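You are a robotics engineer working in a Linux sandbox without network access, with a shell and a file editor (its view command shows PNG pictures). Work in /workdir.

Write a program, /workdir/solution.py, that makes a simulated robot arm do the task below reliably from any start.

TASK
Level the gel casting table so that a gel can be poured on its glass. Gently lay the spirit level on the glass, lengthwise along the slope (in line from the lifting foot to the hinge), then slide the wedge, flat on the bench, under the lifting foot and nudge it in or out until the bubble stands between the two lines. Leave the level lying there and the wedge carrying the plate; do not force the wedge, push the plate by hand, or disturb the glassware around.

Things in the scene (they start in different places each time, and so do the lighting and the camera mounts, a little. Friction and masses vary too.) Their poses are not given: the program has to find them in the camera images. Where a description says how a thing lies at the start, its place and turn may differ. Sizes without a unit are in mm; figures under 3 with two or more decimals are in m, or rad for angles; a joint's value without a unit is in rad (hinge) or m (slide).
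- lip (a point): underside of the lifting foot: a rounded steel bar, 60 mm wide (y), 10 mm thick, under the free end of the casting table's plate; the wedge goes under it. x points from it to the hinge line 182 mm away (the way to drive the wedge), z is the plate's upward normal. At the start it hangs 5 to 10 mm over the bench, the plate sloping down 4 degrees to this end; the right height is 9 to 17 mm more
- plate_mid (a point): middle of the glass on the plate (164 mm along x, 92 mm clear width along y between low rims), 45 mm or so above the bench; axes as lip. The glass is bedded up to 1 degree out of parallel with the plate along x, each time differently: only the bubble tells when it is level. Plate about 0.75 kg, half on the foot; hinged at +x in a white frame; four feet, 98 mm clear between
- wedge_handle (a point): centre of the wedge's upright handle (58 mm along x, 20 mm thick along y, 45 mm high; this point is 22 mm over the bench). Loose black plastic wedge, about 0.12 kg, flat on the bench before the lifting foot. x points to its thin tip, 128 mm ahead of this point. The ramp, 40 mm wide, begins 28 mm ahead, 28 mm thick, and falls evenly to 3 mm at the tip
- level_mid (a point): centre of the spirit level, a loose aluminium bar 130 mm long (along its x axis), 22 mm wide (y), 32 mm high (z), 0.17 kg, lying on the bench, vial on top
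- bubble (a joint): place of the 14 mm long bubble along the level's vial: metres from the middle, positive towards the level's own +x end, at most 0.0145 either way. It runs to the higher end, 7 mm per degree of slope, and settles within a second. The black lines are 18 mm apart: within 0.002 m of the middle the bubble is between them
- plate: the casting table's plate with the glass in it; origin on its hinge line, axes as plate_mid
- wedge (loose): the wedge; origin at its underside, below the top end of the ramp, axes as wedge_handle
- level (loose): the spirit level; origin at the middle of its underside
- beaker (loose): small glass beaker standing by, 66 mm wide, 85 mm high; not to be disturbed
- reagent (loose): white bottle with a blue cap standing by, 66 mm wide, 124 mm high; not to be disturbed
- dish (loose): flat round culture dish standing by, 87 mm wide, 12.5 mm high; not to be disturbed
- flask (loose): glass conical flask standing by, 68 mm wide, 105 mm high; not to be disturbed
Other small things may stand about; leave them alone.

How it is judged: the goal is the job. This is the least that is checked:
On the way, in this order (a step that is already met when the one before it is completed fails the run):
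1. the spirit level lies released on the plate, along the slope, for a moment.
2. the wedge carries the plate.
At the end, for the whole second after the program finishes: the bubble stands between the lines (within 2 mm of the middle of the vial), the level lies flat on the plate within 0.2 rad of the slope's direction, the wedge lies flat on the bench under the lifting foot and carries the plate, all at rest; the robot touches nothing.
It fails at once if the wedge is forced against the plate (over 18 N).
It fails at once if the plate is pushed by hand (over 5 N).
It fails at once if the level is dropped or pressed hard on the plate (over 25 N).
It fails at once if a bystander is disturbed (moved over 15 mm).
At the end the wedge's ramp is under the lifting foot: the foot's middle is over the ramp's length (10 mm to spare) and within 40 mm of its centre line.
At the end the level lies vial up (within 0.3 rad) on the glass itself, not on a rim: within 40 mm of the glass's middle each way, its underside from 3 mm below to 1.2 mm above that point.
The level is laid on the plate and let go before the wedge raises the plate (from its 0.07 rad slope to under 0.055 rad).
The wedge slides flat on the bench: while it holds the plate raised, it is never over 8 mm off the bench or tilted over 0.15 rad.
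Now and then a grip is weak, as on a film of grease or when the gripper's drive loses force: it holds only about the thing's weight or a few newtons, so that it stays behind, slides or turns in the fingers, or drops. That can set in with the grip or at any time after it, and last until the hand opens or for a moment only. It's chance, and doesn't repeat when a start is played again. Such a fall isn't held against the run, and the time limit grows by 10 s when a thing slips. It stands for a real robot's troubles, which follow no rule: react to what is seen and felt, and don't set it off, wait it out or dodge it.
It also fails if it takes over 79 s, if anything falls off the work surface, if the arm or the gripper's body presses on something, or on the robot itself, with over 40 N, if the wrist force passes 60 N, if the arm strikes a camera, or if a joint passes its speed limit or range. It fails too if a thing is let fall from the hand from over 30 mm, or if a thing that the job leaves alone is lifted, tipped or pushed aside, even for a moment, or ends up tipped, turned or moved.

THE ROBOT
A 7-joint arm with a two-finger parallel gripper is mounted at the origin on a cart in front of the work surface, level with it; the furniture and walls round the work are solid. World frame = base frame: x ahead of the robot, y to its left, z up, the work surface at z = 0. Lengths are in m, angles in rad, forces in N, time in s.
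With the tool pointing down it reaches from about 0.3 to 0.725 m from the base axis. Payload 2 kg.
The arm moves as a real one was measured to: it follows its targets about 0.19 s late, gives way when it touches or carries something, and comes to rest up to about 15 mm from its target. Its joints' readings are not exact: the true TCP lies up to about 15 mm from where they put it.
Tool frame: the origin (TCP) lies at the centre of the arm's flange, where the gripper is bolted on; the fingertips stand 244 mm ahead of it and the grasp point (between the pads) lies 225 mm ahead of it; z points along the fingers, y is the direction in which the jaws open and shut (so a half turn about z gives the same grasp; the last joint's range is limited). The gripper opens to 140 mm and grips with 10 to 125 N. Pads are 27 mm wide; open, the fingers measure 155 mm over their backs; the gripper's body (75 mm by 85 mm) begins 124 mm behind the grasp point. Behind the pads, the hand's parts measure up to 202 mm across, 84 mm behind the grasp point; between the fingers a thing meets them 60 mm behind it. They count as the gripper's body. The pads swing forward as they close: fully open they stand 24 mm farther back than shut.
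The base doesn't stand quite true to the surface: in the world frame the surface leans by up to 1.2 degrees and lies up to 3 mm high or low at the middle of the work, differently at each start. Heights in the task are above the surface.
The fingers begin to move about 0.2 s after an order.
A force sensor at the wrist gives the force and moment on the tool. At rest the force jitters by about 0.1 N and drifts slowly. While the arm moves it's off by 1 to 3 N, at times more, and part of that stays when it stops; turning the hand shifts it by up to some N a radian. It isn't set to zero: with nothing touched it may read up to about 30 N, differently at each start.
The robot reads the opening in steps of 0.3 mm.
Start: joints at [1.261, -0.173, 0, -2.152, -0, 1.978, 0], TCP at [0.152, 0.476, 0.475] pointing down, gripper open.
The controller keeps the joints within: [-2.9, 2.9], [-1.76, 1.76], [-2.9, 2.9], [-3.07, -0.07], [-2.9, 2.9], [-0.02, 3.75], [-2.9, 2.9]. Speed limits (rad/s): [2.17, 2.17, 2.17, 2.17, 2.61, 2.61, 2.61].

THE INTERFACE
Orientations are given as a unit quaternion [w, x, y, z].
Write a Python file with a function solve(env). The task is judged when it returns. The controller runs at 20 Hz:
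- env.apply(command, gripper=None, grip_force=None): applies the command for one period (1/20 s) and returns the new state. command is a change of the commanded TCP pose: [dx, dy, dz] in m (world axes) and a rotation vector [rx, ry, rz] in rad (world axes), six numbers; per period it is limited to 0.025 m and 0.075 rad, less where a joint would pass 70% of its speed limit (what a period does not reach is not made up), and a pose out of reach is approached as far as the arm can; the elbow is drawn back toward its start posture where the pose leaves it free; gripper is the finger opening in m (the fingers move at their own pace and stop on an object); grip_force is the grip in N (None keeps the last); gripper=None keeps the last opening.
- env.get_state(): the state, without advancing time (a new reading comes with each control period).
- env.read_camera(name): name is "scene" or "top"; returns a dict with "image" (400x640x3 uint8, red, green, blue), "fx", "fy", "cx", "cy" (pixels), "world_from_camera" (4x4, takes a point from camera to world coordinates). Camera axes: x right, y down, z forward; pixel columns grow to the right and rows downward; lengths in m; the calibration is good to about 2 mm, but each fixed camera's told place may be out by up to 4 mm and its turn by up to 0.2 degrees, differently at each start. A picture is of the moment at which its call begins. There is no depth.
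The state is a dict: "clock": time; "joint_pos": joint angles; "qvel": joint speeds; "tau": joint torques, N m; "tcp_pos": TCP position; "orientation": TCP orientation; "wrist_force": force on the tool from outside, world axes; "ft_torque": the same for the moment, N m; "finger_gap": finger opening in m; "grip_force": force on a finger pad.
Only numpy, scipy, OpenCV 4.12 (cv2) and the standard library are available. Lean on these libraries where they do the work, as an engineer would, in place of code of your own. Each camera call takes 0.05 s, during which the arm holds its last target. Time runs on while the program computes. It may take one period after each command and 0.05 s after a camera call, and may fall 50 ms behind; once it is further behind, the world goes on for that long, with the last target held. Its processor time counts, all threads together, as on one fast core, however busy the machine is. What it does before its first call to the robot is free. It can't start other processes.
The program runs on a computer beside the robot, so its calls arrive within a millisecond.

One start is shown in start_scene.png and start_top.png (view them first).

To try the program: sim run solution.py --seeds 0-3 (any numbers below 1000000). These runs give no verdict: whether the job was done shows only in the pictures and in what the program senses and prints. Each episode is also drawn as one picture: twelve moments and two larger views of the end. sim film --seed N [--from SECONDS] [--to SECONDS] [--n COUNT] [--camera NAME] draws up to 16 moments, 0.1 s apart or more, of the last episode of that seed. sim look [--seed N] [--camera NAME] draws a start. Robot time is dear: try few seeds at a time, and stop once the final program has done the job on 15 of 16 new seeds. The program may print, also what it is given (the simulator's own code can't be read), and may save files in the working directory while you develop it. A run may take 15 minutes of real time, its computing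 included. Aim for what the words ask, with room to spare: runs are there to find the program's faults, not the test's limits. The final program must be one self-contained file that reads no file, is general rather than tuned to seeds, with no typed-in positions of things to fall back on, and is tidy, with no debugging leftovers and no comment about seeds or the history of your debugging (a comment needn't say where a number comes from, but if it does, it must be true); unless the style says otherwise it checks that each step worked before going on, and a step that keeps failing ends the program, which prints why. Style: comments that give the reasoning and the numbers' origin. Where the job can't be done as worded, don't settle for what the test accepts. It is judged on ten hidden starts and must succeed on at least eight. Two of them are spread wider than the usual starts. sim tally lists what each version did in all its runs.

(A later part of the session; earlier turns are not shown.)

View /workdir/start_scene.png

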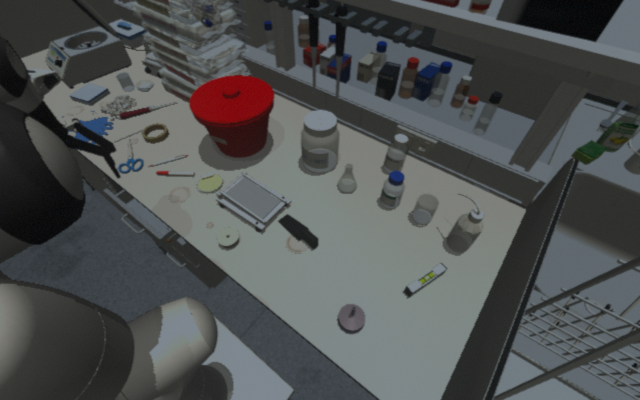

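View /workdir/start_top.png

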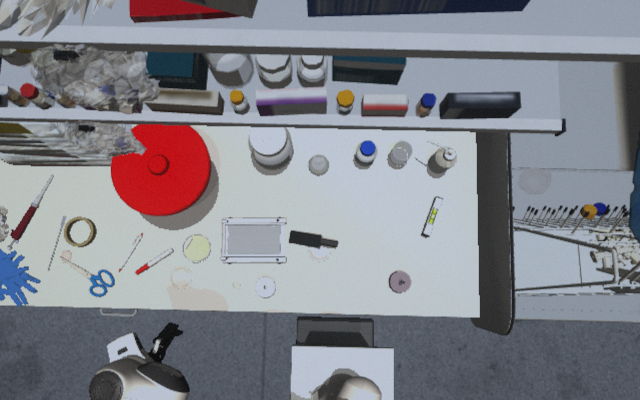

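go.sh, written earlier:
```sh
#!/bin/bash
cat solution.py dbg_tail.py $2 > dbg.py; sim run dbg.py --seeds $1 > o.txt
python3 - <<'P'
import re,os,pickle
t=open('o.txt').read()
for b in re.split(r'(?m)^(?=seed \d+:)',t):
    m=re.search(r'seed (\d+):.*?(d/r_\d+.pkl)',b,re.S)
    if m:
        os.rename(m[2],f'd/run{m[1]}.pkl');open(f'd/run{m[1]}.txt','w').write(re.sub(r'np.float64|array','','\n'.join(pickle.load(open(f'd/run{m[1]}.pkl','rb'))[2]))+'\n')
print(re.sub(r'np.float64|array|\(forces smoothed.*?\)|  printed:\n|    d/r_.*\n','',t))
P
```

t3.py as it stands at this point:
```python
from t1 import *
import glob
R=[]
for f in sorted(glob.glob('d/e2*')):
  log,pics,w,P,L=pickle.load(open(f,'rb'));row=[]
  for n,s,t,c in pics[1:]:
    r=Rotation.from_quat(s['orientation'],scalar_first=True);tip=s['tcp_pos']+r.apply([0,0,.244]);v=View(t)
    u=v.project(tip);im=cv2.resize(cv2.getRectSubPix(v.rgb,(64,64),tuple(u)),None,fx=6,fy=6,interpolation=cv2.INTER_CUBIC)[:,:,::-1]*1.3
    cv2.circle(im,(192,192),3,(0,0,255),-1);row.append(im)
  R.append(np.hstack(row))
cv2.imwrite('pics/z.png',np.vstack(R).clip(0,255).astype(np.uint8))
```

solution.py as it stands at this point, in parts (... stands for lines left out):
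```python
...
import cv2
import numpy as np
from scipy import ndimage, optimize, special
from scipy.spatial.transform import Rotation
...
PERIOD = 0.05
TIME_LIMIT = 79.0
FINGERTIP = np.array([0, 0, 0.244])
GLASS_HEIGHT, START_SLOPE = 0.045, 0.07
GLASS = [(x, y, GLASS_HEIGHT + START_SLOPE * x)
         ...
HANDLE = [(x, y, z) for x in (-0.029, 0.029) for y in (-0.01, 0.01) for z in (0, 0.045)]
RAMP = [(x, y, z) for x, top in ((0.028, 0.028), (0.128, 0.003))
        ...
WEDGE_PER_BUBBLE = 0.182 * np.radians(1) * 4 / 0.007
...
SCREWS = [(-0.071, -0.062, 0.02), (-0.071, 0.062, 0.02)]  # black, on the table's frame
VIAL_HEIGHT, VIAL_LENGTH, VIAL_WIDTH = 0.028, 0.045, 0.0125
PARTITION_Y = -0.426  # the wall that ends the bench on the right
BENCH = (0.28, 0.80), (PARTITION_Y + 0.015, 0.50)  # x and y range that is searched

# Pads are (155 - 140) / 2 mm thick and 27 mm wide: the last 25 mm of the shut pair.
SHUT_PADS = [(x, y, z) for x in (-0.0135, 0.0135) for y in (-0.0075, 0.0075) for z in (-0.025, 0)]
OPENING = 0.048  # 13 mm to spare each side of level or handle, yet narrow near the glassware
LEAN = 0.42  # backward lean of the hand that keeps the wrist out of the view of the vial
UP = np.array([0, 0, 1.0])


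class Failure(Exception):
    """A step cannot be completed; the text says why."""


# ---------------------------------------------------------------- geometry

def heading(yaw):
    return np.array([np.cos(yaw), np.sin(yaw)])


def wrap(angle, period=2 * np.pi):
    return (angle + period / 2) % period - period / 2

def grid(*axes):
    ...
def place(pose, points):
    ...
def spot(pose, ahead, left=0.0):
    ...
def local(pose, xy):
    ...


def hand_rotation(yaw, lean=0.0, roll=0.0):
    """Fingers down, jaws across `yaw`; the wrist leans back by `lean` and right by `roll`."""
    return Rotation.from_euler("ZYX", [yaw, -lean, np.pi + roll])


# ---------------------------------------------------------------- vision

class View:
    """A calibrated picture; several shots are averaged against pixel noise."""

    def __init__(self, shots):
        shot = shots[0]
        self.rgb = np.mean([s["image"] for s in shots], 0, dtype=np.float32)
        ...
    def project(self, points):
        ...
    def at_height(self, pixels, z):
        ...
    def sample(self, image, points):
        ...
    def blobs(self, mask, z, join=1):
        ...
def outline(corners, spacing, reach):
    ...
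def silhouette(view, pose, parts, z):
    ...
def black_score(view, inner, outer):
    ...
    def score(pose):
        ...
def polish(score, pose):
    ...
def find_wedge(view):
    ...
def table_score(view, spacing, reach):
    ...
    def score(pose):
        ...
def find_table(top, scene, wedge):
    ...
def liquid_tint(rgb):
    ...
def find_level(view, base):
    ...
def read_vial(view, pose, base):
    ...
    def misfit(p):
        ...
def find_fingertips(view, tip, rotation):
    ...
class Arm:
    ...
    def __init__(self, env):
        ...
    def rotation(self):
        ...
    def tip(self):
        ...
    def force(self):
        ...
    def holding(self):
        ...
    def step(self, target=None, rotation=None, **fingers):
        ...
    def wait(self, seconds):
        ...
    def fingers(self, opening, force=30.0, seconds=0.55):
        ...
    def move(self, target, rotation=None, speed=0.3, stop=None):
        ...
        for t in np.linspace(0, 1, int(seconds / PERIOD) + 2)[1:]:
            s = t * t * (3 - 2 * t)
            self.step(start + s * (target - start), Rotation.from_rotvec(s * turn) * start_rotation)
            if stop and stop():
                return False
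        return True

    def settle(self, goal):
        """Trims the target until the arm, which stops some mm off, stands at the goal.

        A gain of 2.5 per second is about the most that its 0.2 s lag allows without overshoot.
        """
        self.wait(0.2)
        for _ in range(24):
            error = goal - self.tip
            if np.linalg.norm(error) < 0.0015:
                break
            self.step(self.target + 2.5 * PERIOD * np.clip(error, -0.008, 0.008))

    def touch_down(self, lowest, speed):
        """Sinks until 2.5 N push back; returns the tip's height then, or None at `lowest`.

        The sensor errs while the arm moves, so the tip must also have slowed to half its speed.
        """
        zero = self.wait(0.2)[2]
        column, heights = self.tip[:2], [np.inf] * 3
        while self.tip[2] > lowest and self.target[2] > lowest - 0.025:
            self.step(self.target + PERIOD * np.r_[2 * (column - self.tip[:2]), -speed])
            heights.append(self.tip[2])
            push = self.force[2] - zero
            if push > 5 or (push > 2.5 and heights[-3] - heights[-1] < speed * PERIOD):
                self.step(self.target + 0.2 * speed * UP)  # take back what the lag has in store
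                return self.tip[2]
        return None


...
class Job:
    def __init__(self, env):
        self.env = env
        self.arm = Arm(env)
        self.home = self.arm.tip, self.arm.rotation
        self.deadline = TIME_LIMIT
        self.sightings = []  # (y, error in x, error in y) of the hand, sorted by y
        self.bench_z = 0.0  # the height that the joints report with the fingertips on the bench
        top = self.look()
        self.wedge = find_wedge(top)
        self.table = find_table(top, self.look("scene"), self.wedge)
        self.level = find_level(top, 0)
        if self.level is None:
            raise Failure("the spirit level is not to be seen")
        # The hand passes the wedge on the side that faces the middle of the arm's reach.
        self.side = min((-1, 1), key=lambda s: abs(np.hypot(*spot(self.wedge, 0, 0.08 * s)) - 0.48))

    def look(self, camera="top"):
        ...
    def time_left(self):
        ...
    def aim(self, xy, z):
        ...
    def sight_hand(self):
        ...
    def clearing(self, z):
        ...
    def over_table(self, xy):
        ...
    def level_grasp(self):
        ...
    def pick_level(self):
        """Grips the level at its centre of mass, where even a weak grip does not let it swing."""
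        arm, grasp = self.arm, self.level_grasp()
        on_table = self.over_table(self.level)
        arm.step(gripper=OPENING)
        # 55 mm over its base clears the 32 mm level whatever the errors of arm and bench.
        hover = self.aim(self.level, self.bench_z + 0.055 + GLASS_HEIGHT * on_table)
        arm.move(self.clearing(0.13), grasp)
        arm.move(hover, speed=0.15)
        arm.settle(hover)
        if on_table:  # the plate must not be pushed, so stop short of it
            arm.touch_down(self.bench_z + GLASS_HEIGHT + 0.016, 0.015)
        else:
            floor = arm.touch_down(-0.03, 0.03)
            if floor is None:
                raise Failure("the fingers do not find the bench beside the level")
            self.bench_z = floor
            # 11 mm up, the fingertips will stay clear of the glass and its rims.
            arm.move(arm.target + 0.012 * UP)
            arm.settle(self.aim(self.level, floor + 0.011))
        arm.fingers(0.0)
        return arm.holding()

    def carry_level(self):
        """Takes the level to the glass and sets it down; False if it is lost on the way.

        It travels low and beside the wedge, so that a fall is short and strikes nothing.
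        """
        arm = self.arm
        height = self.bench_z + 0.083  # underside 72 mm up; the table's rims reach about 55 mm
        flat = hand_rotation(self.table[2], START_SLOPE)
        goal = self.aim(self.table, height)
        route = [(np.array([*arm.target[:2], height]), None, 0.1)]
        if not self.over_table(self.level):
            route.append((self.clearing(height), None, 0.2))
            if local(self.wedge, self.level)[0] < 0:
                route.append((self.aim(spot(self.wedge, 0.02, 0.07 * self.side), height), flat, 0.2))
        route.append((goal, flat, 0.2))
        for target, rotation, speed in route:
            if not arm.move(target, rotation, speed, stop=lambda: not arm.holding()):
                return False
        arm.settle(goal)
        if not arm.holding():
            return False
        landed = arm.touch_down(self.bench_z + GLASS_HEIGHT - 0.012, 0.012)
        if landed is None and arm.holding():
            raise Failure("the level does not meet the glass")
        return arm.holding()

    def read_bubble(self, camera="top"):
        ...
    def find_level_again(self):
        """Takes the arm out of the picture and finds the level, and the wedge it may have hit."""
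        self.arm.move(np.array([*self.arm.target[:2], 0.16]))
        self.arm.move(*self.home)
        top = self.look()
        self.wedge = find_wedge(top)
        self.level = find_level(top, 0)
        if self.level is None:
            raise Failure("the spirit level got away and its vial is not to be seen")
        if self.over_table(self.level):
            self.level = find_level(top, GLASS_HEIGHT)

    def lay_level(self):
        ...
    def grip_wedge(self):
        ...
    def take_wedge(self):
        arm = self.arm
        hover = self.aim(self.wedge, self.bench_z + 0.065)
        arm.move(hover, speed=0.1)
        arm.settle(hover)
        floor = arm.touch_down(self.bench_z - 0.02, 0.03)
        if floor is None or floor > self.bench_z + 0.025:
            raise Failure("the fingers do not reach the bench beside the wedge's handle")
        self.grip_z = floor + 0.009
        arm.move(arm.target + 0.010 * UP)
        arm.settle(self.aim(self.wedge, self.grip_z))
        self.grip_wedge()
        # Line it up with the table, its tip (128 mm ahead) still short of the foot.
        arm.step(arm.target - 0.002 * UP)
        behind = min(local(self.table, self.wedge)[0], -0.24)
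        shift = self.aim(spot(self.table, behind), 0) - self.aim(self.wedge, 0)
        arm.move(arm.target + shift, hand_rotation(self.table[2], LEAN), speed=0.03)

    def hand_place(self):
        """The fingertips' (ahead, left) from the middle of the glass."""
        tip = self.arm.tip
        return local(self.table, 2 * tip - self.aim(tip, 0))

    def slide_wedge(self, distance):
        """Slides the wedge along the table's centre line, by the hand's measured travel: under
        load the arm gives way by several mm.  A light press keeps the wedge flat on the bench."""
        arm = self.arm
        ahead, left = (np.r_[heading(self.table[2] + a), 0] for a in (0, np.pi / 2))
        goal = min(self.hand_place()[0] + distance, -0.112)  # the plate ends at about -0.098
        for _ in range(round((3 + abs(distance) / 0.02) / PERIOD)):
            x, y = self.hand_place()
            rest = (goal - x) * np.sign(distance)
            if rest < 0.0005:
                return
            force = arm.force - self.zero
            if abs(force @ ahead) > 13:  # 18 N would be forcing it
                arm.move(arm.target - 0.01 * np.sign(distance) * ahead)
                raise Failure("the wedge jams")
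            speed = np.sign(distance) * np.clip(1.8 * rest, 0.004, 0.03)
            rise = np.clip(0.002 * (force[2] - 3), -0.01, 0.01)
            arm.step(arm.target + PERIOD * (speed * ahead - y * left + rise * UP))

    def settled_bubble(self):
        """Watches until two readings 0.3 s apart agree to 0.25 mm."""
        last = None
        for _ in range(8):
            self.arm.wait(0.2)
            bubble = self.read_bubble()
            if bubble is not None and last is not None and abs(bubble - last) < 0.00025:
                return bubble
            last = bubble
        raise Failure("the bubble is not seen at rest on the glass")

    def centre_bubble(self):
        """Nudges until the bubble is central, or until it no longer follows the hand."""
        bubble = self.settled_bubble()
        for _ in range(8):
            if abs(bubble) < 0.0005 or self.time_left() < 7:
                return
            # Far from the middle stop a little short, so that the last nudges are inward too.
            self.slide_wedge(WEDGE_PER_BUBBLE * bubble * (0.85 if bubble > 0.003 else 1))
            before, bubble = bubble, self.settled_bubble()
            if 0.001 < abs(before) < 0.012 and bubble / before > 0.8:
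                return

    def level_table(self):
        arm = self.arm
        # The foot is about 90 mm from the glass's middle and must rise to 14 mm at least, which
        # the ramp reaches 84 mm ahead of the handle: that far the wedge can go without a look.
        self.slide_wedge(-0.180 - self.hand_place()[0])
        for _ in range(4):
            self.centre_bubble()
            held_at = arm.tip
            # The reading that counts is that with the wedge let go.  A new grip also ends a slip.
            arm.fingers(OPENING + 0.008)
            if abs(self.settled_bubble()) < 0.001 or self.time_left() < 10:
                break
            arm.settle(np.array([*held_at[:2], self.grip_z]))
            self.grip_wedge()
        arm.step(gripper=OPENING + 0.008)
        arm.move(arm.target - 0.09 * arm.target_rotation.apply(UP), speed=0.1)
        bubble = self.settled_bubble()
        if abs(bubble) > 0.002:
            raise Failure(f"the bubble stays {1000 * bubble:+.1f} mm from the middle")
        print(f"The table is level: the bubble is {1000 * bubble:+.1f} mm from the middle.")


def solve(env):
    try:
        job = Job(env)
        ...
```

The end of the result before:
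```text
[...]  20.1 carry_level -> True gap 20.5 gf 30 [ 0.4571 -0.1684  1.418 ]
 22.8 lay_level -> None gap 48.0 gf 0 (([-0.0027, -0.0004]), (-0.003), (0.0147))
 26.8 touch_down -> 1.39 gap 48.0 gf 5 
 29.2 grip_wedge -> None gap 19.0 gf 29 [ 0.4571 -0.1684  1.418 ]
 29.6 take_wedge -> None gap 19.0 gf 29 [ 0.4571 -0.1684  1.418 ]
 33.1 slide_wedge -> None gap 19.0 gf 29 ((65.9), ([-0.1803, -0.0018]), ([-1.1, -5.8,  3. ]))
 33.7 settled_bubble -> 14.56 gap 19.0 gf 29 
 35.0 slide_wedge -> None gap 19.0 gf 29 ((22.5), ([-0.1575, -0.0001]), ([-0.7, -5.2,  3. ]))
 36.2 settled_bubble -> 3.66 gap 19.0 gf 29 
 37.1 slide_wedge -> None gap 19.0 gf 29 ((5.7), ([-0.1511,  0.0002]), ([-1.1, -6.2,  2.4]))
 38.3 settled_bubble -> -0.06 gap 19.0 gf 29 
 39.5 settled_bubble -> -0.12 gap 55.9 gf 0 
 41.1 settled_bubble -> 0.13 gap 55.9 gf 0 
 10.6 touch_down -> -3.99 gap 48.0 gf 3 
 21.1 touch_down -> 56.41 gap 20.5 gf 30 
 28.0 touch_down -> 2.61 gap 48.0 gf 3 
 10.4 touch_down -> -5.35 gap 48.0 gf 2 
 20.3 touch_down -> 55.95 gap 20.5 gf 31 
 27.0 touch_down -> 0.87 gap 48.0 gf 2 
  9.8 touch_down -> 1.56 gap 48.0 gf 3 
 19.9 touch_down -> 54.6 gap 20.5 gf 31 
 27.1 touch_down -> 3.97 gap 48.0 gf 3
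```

```bash
cd /workdir; cat > lg.py <<'E'
import sys,pickle,numpy as np
from scipy.spatial.transform import Rotation as R
np.set_printoptions(precision=1,suppress=True,linewidth=170)
log=pickle.load(open(f'd/run{sys.argv[1]}.pkl','rb'))[0];f0=log[0][2]['wrist_force']
F=[np.linalg.norm(s['wrist_force']-f0) for c,k,s in log];print('peak',max(F),log[np.argmax(F)][2]['clock'])
for c,k,s in log[::int(sys.argv[4])]:
    if float(sys.argv[2])<s['clock']<float(sys.argv[3]):
        print('%.2f'%s['clock'],c[:3]*1e3,(s['tcp_pos']+R.from_quat(s['orientation'],scalar_first=True).apply([0,0,.244]))*1e3,s['wrist_force']-f0,'%.1f %.0f'%(s['finger_gap']*1e3,s['grip_force']))
E
python3 lg.py 11 7.5 12 2; python3 lg.py 4 18.5 25 3;python3 lg.py 7 12.6 13.6 1; python3 lg.py 6 38.8 41 2
```

```text
peak 12.136902015513016 26.8417
7.54 [-0.1  0.  -1.5] [ 465.3 -173.8   46.3] [-0.2 -0.4  0. ] 48.0 0
7.64 [-0.1  0.  -1.5] [ 465.6 -173.9   43. ] [ 0.3 -0.2  0.4] 48.0 0
7.74 [-0.1  0.1 -1.5] [ 465.9 -174.    40. ] [ 0.5 -0.   0.6] 48.0 0
7.84 [-0.1  0.1 -1.5] [ 466.2 -174.2   37.1] [0.4 0.1 0.5] 48.0 0
7.94 [-0.2  0.1 -1.5] [ 466.4 -174.2   34.2] [-0.4  0.3  0.1] 48.0 0
8.04 [-0.2  0.1 -1.5] [ 466.3 -174.2   31.2] [ 0.1 -0.4 -0.1] 48.0 0
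8.14 [-0.2  0.1 -1.5] [ 466.1 -174.1   28.1] [ 1.  -0.2 -0.3] 48.0 0
8.24 [-0.1  0.1 -1.5] [ 465.7 -173.9   25.1] [ 0.  -0.7  0.2] 48.0 0
8.34 [-0.1  0.  -1.5] [ 465.4 -173.8   22.1] [ 0.2 -0.7  0.1] 48.0 0
8.44 [-0.1  0.  -1.5] [ 465.1 -173.6   19.1] [-0.4 -0.6 -0.1] 48.0 0
8.54 [-0.   0.  -1.5] [ 464.9 -173.5   16.1] [-0.  -0.7 -0.5] 48.0 0
8.64 [-0.   0.  -1.5] [ 464.8 -173.5   13.2] [0.1 0.1 0.3] 48.0 0
8.74 [-0.  -0.  -1.5] [ 464.7 -173.4   10.2] [-0.3  0.1  0.1] 48.0 0
8.84 [-0.  -0.  -1.5] [ 464.7 -173.4    7.2] [-0.3 -0.5  0.8] 48.0 0
8.94 [-0.  -0.  -1.5] [ 464.6 -173.4    4.2] [-0.2 -0.7  0.4] 48.0 0
9.04 [-0.  -0.  -1.5] [ 464.6 -173.4    1.2] [-0.5 -0.9  0.5] 48.0 0
9.14 [-0.  -0.  -1.5] [ 465.  -173.5   -0.6] [-5.1  0.4  8.6] 48.0 4
9.24 [-0.   0.   0.7] [ 464.8 -173.4   -0.6] [-3.3  0.8  9.1] 48.0 4
9.34 [-0.   0.   2.3] [ 464.9 -173.4   -0.5] [-2.9  0.8  6.1] 48.0 3
9.44 [-0.   0.   2.3] [ 464.9 -173.4   -0.4] [-2.7  0.7  3.8] 48.0 2
9.54 [-0.   0.   0.7] [ 465.  -173.4   -0.3] [ 0.1 -0.4 -0.1] 48.0 0
9.64 [-0.  0.  0.] [ 465.6 -173.3    0.5] [ 0.5 -0.   0.1] 48.0 0
9.74 [-0.  0.  0.] [ 466.4 -173.3    1.6] [-0.1  0.4  0.4] 48.0 0
9.84 [-0.3 -0.   1. ] [ 466.9 -173.3    2.3] [-0.1  0.   0.4] 48.0 0
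9.94 [-0.4 -0.   1. ] [ 467.3 -173.4    2.9] [-0.4  0.   0.8] 48.0 0
10.04 [-0.4  0.   0.9] [ 468.  -173.7    4.1] [-0.4  0.5  0.5] 48.0 0
10.14 [-0.5  0.1  0.7] [ 469.  -174.2    5.7] [0.4 0.3 0.7] 48.0 0
10.24 [-0.7  0.1  0.5] [ 470.1 -174.8    7.6] [ 0.8 -0.1  0.5] 48.0 0
10.34 [-0.8  0.2  0.2] [ 471.  -175.3    9.3] [ 0.3 -0.1  0.1] 48.0 0
10.44 [-0.9  0.2  0.1] [ 471.  -175.4   10.4] [0.4 0.4 0.4] 48.0 0
10.54 [-0.8  0.2 -0. ] [ 469.9 -175.    10.9] [ 0.9 -0.2 -0.3] 48.0 0
10.64 [-0.6  0.2 -0.1] [ 468.  -174.4   10.9] [-0.1 -0.1  0.4] 48.0 0
10.74 [-0.4  0.1 -0.1] [ 466.  -173.6   10.9] [ 0.5 -0.3 -0.5] 48.0 0
10.84 [-0.  0.  0.] [ 464.4 -173.    10.8] [ 0.2 -0.2 -0.3] 48.0 0
10.94 [-0.  0.  0.] [ 463.2 -172.6   10.9] [ 0.3 -0.4 -0.1] 48.0 0
11.04 [-0.  0.  0.] [ 462.8 -172.4   11. ] [ 0.3 -0.4  0.7] 37.9 0
11.14 [-0.  0.  0.] [ 463.4 -172.5   12.2] [-0.3 -0.4 -1.2] 20.5 29
11.24 [-0.  0.  0.] [ 462.7 -172.1   12.1] [ 0.2 -0.6 -1.7] 20.5 30
11.34 [-0.  0.  0.] [ 461.9 -171.8   11.6] [ 0.2 -0.3  1.6] 20.5 30
11.44 [-0.  0.  1.] [ 461.9 -171.8   11.6] [ 0.4 -0.3 -0. ] 20.5 30
11.54 [-0.   0.   4.2] [ 461.9 -171.8   11.7] [ 0.4 -0.4 -0.9] 20.5 30
11.64 [-0.   0.   6.2] [ 461.9 -171.8   12.2] [ 0.9 -0.6 -2. ] 20.5 30
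11.74 [-0.   0.   7.1] [ 460.8 -171.1   15.5] [ 1.7 -0.6 -3.2] 20.5 30
11.84 [-0.   0.   6.8] [ 459.5 -170.2   23.8] [ 0.1 -0.9 -2. ] 20.5 30
11.94 [-0.   0.   5.3] [ 459.3 -169.6   37. ] [ 0.   0.1 -2.1] 20.5 30
peak 10.281964128697206 31.3333
18.63 [ 2.8 13.8  0. ] [566.8 -93.4  83. ] [ 0.4 -0.8 -1.1] 20.9 29
18.78 [ 2.9 14.6  0. ] [572.2 -53.1  83.4] [-0.4 -1.6 -4.1] 20.9 29
18.93 [ 2.8 13.8  0. ] [575.2  -6.2  84.3] [ 1.1  0.3 -1.5] 20.9 29
19.08 [ 2.3 11.3  0. ] [578.6  37.7  87.4] [ 1.1  0.  -2.2] 20.9 29
19.23 [1.4 7.  0. ] [584.5  75.2  90.1] [-0.7  1.3 -1. ] 20.9 29
19.38 [0.2 1.1 0. ] [590.5 102.8  90.2] [ 0.4  0.9 -1.2] 20.9 29
19.53 [0. 0. 0.] [594.3 117.4  88.6] [ 0.4  1.2 -1.8] 20.9 29
19.68 [ 0.6 -0.8  0.3] [596.4 117.4  87.2] [ 0.7 -0.2 -1.5] 20.9 29
19.83 [ 0.4 -0.2  0.4] [598.7 112.7  87.2] [ 0.3 -0.5 -1.5] 20.9 29
19.98 [0.  0.2 0.3] [601.4 109.7  88.4] [ 0.8 -0.2 -1.8] 20.9 29
20.13 [-0.2  0.4  0.1] [603.1 109.3  89.5] [ 0.7 -0.  -1.9] 20.9 29
20.28 [-0.3  0.3  0.1] [603.5 110.2  89.7] [ 0.7 -0.3 -1.4] 20.9 29
20.43 [-0.3  0.2  0.1] [603.2 111.1  89.4] [ 0.8  0.1 -2.1] 20.9 29
20.58 [-0.3  0.1  0.1] [603.1 111.4  89.1] [ 0.7 -0.4 -1.7] 20.9 29
20.73 [-0.3  0.1  0.2] [603.  111.3  88.9] [ 0.6 -0.2 -1.7] 20.9 29
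20.88 [0. 0. 0.] [602.9 111.2  88.6] [ 0.5 -0.1 -1.7] 20.9 29
21.03 [ 0.   0.  -0.6] [602.9 110.9  88.4] [-0.   0.  -1.5] 20.9 29
21.18 [ 0.   0.  -0.6] [602.9 110.4  88.2] [ 0.1  0.  -1.5] 20.9 29
21.33 [-0.   0.1 -0.6] [602.9 109.9  88. ] [ 0.  -0.2 -1.7] 20.9 29
21.48 [ 0.   0.1 -0.6] [602.8 109.9  87.9] [ 0.2  0.2 -1.4] 20.9 29
21.63 [ 0.   0.1 -0.6] [602.6 110.1  87.3] [ 0.4 -0.2 -1.5] 20.9 29
21.78 [ 0.1  0.1 -0.6] [601.9 110.4  85.9] [ 0.2  0.1 -1.4] 20.9 29
21.93 [ 0.1  0.  -0.6] [601.1 110.6  84. ] [ 0.2 -0.2 -0.9] 20.9 29
22.08 [ 0.2  0.  -0.6] [600.4 110.6  82.2] [ 0.5  0.2 -1.3] 20.9 29
22.23 [ 0.3  0.  -0.6] [599.7 110.5  80.5] [ 1.   0.2 -2. ] 20.9 29
22.38 [ 0.4  0.1 -0.6] [599.  110.4  78.7] [ 1.7 -0.1 -1.7] 20.9 29
22.53 [ 0.4  0.1 -0.6] [598.2 110.3  76.9] [ 0.9  0.3 -2. ] 20.9 29
22.68 [ 0.5  0.1 -0.6] [597.4 110.1  75. ] [ 0.7 -0.6 -2. ] 20.9 29
22.83 [ 0.6  0.1 -0.6] [597.3 110.1  73.3] [ 0.3 -0.4 -1.8] 20.9 29
22.98 [ 0.5  0.1 -0.6] [598.2 110.3  71.8] [ 0.6 -0.7 -2. ] 20.9 29
23.13 [ 0.4  0.1 -0.6] [599.5 110.5  70.1] [ 0.4 -0.1 -1.5] 20.9 29
23.28 [ 0.3  0.  -0.6] [600.6 110.8  68.3] [ 0.7 -0.  -1.2] 20.9 29
23.43 [ 0.2  0.  -0.6] [601.6 111.   66.5] [ 0.4 -0.2 -1.5] 20.9 29
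23.58 [ 0.1 -0.  -0.6] [602.4 111.1  64.6] [ 0.6 -0.4 -1.8] 20.9 29
23.73 [ 0.  -0.  -0.6] [602.8 111.2  62.8] [ 0.6 -0.6 -1.1] 20.9 29
23.88 [-0.  -0.  -0.6] [603.  111.2  61. ] [ 0.6 -0.2 -1.3] 20.9 29
24.03 [-0.  -0.  -0.6] [603.3 111.2  59.3] [ 0.4  0.1 -1.1] 20.9 29
24.18 [-0.1 -0.  -0.6] [603.6 111.2  58.9] [ 0.3 -0.2 -0. ] 20.9 29
24.33 [-0.1 -0.  -0.6] [603.9 111.2  58.8] [-0.2 -0.   0.6] 20.9 29
24.48 [ 0. -0.  0.] [604.2 111.2  58.7] [ 0.  -0.2  1.1] 20.9 29
24.63 [ 0. -0.  0.] [604.2 111.2  58.7] [-0.3 -0.3  0.9] 20.9 29
24.78 [ 0. -0.  0.] [604.6 111.5  58.7] [ 0.5 -0.3  0. ] 47.7 0
24.93 [ 0. -0.  0.] [604.7 111.6  58.7] [ 0.3 -0.2 -0.1] 48.0 0
peak 17.5853800940477 23.9583
12.61 [-0. -0.  0.] [ 442.8 -195.4    8. ] [-0.1 -0.8 -0.1] 20.5 30
12.66 [-0. -0.  0.] [ 442.8 -195.4    8. ] [-0.3 -0.7  0.2] 20.5 30
12.71 [-0. -0.  1.] [ 442.8 -195.4    8. ] [-0.3 -0.6  0.3] 20.5 30
12.76 [-0.  -0.   2.7] [ 442.7 -195.4    8. ] [ 0.3 -0.8 -0.9] 20.9 24
12.81 [-0.  -0.   4.2] [ 442.7 -195.4    8. ] [ 0.1 -0.7 -1.2] 20.9 22
12.86 [-0.  -0.   5.4] [ 442.7 -195.4    8.1] [ 0.3 -0.7 -2. ] 20.9 22
12.91 [-0.  -0.   6.3] [ 442.6 -195.3    8.5] [ 0.  -0.2 -1.8] 20.9 22
12.96 [-0.  -0.   6.8] [ 442.2 -195.     9.7] [-0.4 -0.5 -1.9] 20.9 21
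13.01 [-0.  -0.   7.1] [ 441.5 -194.7   12. ] [ 0.3 -1.2 -2.6] 20.9 21
13.06 [-0.  -0.   7.1] [ 440.7 -194.2   15.7] [-0.5 -1.6 -2.2] 20.9 20
13.11 [-0.  -0.   6.8] [ 440.3 -193.9   20.7] [-0.6 -1.2 -1.2] 20.9 19
13.16 [-0.  -0.   6.3] [ 440.1 -193.6   27.1] [-0.8 -0.9 -2.4] 20.9 17
13.21 [-0.  -0.   5.4] [ 440.4 -193.6   34.4] [-0.4 -1.4 -1.5] 17.4 0
13.26 [-0.  -0.   4.2] [ 441.1 -193.8   42.5] [ 0.9 -0.4 -0.9] 1.3 0
13.31 [-0. -0.  0.] [ 442.  -194.    50.9] [ 1.5 -2.6 -0.4] 0.0 0
13.36 [-0. -0.  0.] [ 442.7 -194.2   58.7] [ 0.5 -2.   0.6] 0.0 0
13.41 [-0. -0.  0.] [ 443.4 -194.4   65.3] [ 0.1 -1.5  0.8] 0.0 0
13.46 [-0. -0.  0.] [ 443.8 -194.5   70.1] [ 0.6 -0.8  0.8] 0.0 0
13.51 [-0. -0.  0.] [ 444.  -194.6   73.2] [-0.2 -1.3  1. ] 9.8 0
13.56 [-0. -0.  0.] [ 444.1 -194.6   74.8] [-0.  -1.5  0.4] 22.4 0
peak 15.800532701572093 8.975
38.92 [0.1 0.5 0. ] [565.9 154.2  17. ] [-1.2 -6.7  4.4] 19.3 29
39.02 [0.1 0.5 0. ] [565.9 154.2  17. ] [-1.2 -7.2  4.4] 19.3 29
39.12 [0.1 0.5 0. ] [565.9 154.5  17. ] [-1.5 -6.6  4.4] 19.3 29
39.23 [ 0.1  0.4 -0. ] [566.  155.4  17. ] [-1.  -6.7  3.8] 19.3 29
39.33 [ 0.1  0.3 -0. ] [566.1 156.5  17. ] [-1.1 -6.3  3.8] 19.3 29
39.42 [0.  0.2 0. ] [566.2 157.5  17. ] [-1.4 -6.4  4. ] 19.3 29
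39.52 [0.  0.2 0. ] [566.2 158.3  17. ] [-1.4 -6.2  4.4] 19.3 29
39.62 [0.  0.2 0. ] [566.3 158.8  17. ] [-1.7 -6.7  4.2] 19.3 29
39.73 [0. 0. 0.] [566.3 159.2  17. ] [-1.5 -6.5  4. ] 19.3 29
39.83 [0. 0. 0.] [566.4 159.5  17. ] [-1.7 -6.4  4.4] 19.3 29
40.02 [0. 0. 0.] [566.4 159.8  17. ] [-1.4 -6.5  4.2] 19.3 29
40.12 [0. 0. 0.] [566.4 159.8  17. ] [-1.3 -6.5  4.2] 19.3 29
40.33 [0. 0. 0.] [566.4 159.7  17. ] [-1.6 -6.3  4.1] 19.3 29
40.42 [0. 0. 0.] [566.4 159.8  17. ] [-1.6 -6.5  4.2] 19.3 29
40.62 [0. 0. 0.] [566.4 159.8  17. ] [-1.6 -6.5  4.2] 19.3 29
40.73 [0. 0. 0.] [566.4 159.8  17. ] [-1.5 -6.7  4.3] 19.3 29
40.92 [ 0.  -0.2  0. ] [566.4 159.8  17. ] [-1.5 -6.4  4.1] 19.3 29
```

```bash
cd /workdir; cat > ed.py <<'E'
s=open('solution.py').read()
def rep(a,b):
    global s
    assert s.count(a)==1,(s.count(a),a)
    s=s.replace(a,b)
def span(a,b,c):
    global s
    i=s.index(a);j=s.index(b,i);s=s[:i]+c+s[j:]
def save(): open('solution.py','w').write(s)
E
python3 - <<'E'
from ed import *
span('    def touch_down','\n\n# -----------','''    def touch_down(self, highest, lowest):
        """Sinks onto something expected between two heights; returns the tip's height on it.

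        Contact is 2.5 N pushing back.  The sensor errs while the arm moves, so the tip must also
        have slowed to half its speed.  The result is None if nothing is met.
        """
        zero = self.wait(0.2)[2]
        column, heights = self.tip[:2], [np.inf] * 3
        while self.tip[2] > lowest and self.target[2] > lowest - 0.025:
            speed = np.clip(0.014 + 1.5 * (self.tip[2] - highest), 0.014, 0.04)
            self.step(self.target + PERIOD * np.r_[2 * (column - self.tip[:2]), -speed])
            heights.append(self.tip[2])
            push = self.force[2] - zero
            if push > 5 or (push > 2.5 and heights[-3] - heights[-1] < speed * PERIOD):
                self.step(self.target + 0.2 * speed * UP)  # take back what the lag has in store
                return self.tip[2]
        return None
''')
rep("arm.touch_down(self.bench_z + GLASS_HEIGHT + 0.016, 0.015)","arm.touch_down(self.bench_z + GLASS_HEIGHT + 0.025, self.bench_z + GLASS_HEIGHT + 0.016)")
rep("arm.touch_down(-0.03, 0.03)","arm.touch_down(self.bench_z + 0.005, -0.03)")
rep("arm.touch_down(self.bench_z + GLASS_HEIGHT - 0.012, 0.012)","arm.touch_down(self.bench_z + GLASS_HEIGHT + 0.022, self.bench_z + GLASS_HEIGHT - 0.012)")
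rep("arm.touch_down(self.bench_z - 0.02, 0.03)","arm.touch_down(self.bench_z + 0.008, self.bench_z - 0.02)")
rep("def settle(self, goal):","def settle(self, goal, tolerance=0.002):")
rep("np.linalg.norm(error) < 0.0015","np.linalg.norm(error) < tolerance")
rep("arm.settle(goal)","arm.settle(goal, 0.005)")
span('    def slide_wedge','    def settled_bubble','''    def slide_wedge(self, distance):
        """Slides the wedge along the table's centre line; False if it jams.

        The hand's measured travel counts: the arm gives way by some 2 mm per newton before the
        wedge starts.  A press of 3 N keeps the wedge flat on the bench.
        """
        arm, sense = self.arm, np.sign(distance)
        way = sense * np.r_[heading(self.table[2]), 0]
        left = np.r_[heading(self.table[2] + np.pi / 2), 0]
        goal = min(self.hand_place()[0] + distance, DEEPEST)
        resistances = []
        for _ in range(round((3 + abs(distance) / 0.02) / PERIOD)):
            x, y = self.hand_place()
            rest = sense * (goal - x)
            if rest < 0.0005:
                break
            force = arm.force - self.zero
            resistances.append(-force @ way)
            if resistances[-1] > 13:  # it takes 4 to 7 N; 18 N would be forcing it
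                arm.move(arm.target - 0.025 * way)
                return False
            # The slack is taken up briskly until the force is near that at which the wedge slides.
            slack = max((self.drag - 1.5 if sense > 0 else 1.5) - resistances[-1], 0)
            speed = min(max(1.6 * rest, 0.004) + 0.006 * slack, 0.035)
            rise = np.clip(0.002 * (force[2] - 3), -0.01, 0.01)
            arm.step(arm.target + PERIOD * (speed * way - y * left + rise * UP))
        if distance > 0.01 and resistances:
            self.drag = np.mean(resistances[-8:])
        arm.step(arm.target - 0.002 * way)  # or the lagging arm would creep on by a millimetre
        return True

''')
span('    def centre_bubble','        arm.step(gripper=OPENING + 0.008)','''    def centre_bubble(self):
        """Nudges until the bubble is central, or until it no longer follows the hand."""
        bubble = self.settled_bubble()
        for _ in range(8):
            if abs(bubble) < 0.0006 or self.time_left() < 8:
                return
            # Stop a little short, since turning back costs time.
            if not self.slide_wedge(0.85 * WEDGE_PER_BUBBLE * bubble):
                return
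            before, bubble = bubble, self.settled_bubble()
            at_vial_end = abs(before) > 0.012
            if bubble / before > 0.85 and (not at_vial_end or self.hand_place()[0] > DEEPEST - 0.002):
                return

    def level_table(self):
        arm = self.arm
        # The foot is about 90 mm from the glass's middle and must rise to 14 mm at least, which
        # the ramp reaches 84 mm ahead of the handle: that far the wedge can go without a look.
        if not self.slide_wedge(-0.174 - self.hand_place()[0]):
            raise Failure("the wedge jams before the foot")
        for _ in range(4):
            self.centre_bubble()
            # Fingers that have slid up the handle stop at the ramp, some 14 mm on: go back by that.
            ahead = self.hand_place()[0]
            ahead -= 0.014 * (ahead > DEEPEST - 0.004)
            # The reading that counts is that with the wedge let go.
            arm.fingers(OPENING + 0.008)
            if abs(self.settled_bubble()) < 0.001 or self.time_left() < 11:
                break
            arm.settle(self.aim(spot(self.table, ahead), self.grip_z))
            self.grip_wedge()
''')
rep("UP = np.array","DEEPEST = -0.112  # the fingertips stay this far from the glass's middle; the plate ends at -0.098\nUP = np.array")
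rep("        top = self.look()\n        self.wedge = find_wedge(top)\n        self.table","        self.drag = 0.0  # the force that it last took to drive the wedge in\n        top = self.look()\n        self.wedge = find_wedge(top)\n        self.table")
save()
E
cat > drop.py <<'E'

_cl=Job.carry_level
def _carry(j):
    if 'dropped' not in _E:
        _E['dropped']=1;t0=j.arm.state['clock']+.8+(j.level[0]*1e4%1)*3.2;w=_E['env'];ap=w.apply;print('drop at',round(t0,1))
        def apply(c,**k):
            t=w.get_state()['clock']
            if t0<t<t0+.06:k['gripper']=.0235
            if t0+.3<t<t0+.36:k['gripper']=0.
            return ap(c,**k)
        w.apply=apply
    return _cl(j)
Job.carry_level=_carry
E
cat drop.py > drop2.py; cat >> drop2.py <<'E'
_fa=Job.find_level_again
def _f(j):
    try:_fa(j)
    finally: j.look('scene');_E.pop('job')
    raise Failure(str(j.level))
Job.find_level_again=_f
E
./go.sh 12-17 drop2.py; cat > last.py <<'E'
import sys,pickle,cv2,numpy as np
R=[]
for i in sys.argv[1:]:
    p=pickle.load(open(f'd/run{i}.pkl','rb'))[1]
    R.append(np.vstack([cv2.resize([x for x in p if x[1]==n][-1][2]['image'][165:305,220:440,::-1],None,fx=3,fy=3,interpolation=cv2.INTER_CUBIC) for n in('top','scene')]))
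while len(R)%3:R.append(R[0]*0)
cv2.imwrite('pics/z.png',np.vstack([np.hstack(R[i:i+3]) for i in range(0,len(R),3)]))
E
python3 last.py 12 13 14 15 16 17
```

View /workdir/pics/z.png

```text
seed 12: stopped at 6.51 s: the arm or the gripper's body pressed on something with over 40 N (arm wrist2 on drying_rack_c13) (6.51 s, 0.36 s of it while the program computed)
  peaks : {'wrist_N': 8.27, 'joint_speed': 0.64}
seed 13: ran (19.82 s, 0.27 s of it while the program computed)
  peaks : {'wrist_N': 5.15, 'joint_speed': 0.64}
    drop at 14.5
    Stopped: the spirit level got away and its vial is not to be seen.
    WEAK (14.8, 0.0, 23.4) (15.0, 0.1, 23.4) (15.2, 0.0, 1.9)
seed 14: ran (21.6 s, 0.35 s of it while the program computed)
  peaks : {'wrist_N': 5.42, 'joint_speed': 0.69}
    drop at 16.1
    Stopped: the spirit level got away and its vial is not to be seen.
    WEAK (16.4, 0.0, 23.4) (16.6, 0.0, 23.4) (16.8, 0.0, 1.9)
seed 15: ran (23.4 s, 0.25 s of it while the program computed)
  peaks : {'wrist_N': 5.33, 'joint_speed': 0.66}
    drop at 18.1
    Stopped: [ 0.4306 -0.0179  1.2601].
    WEAK (18.4, 0.0, 23.4) (18.6, 0.0, 23.4) (18.8, 0.0, 1.9)
seed 16: ran (21.1 s, 0.35 s of it while the program computed)
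  peaks : {'wrist_N': 8.61, 'joint_speed': 0.55}
    drop at 14.9
    Stopped: [0.465  0.0938 1.3707].
    WEAK (15.2, 0.0, 23.4) (15.8, 0.0, 0.0) (16.3, 0.8, 0.0)
seed 17: ran (21.32 s, 0.28 s of it while the program computed)
  peaks : {'wrist_N': 5.44, 'joint_speed': 0.63}
    drop at 15.6
    Stopped: [ 0.4537 -0.1833 -2.6122].
    WEAK (15.8, 0.0, 23.4) (16.0, 0.0, 23.4) (16.2, 0.0, 1.9)
seed 12 drawn, picture: /workdir/pics/film_33_12.png
seed 13 drawn, picture: /workdir/pics/film_33_13.png
seed 14 drawn, picture: /workdir/pics/film_33_14.png
seed 15 drawn, picture: /workdir/pics/film_33_15.png
seed 16 drawn, picture: /workdir/pics/film_33_16.png
seed 17 drawn, picture: /workdir/pics/film_33_17.png
6 run

Traceback (most recent call last):
  File "/workdir/last.py", line 4, in <module>
    p=pickle.load(open(f'd/run{i}.pkl','rb'))[1]
                  ~~~~^^^^^^^^^^^^^^^^^^^^^^
FileNotFoundError: [Errno 2] No such file or directory: 'd/run12.pkl'
```

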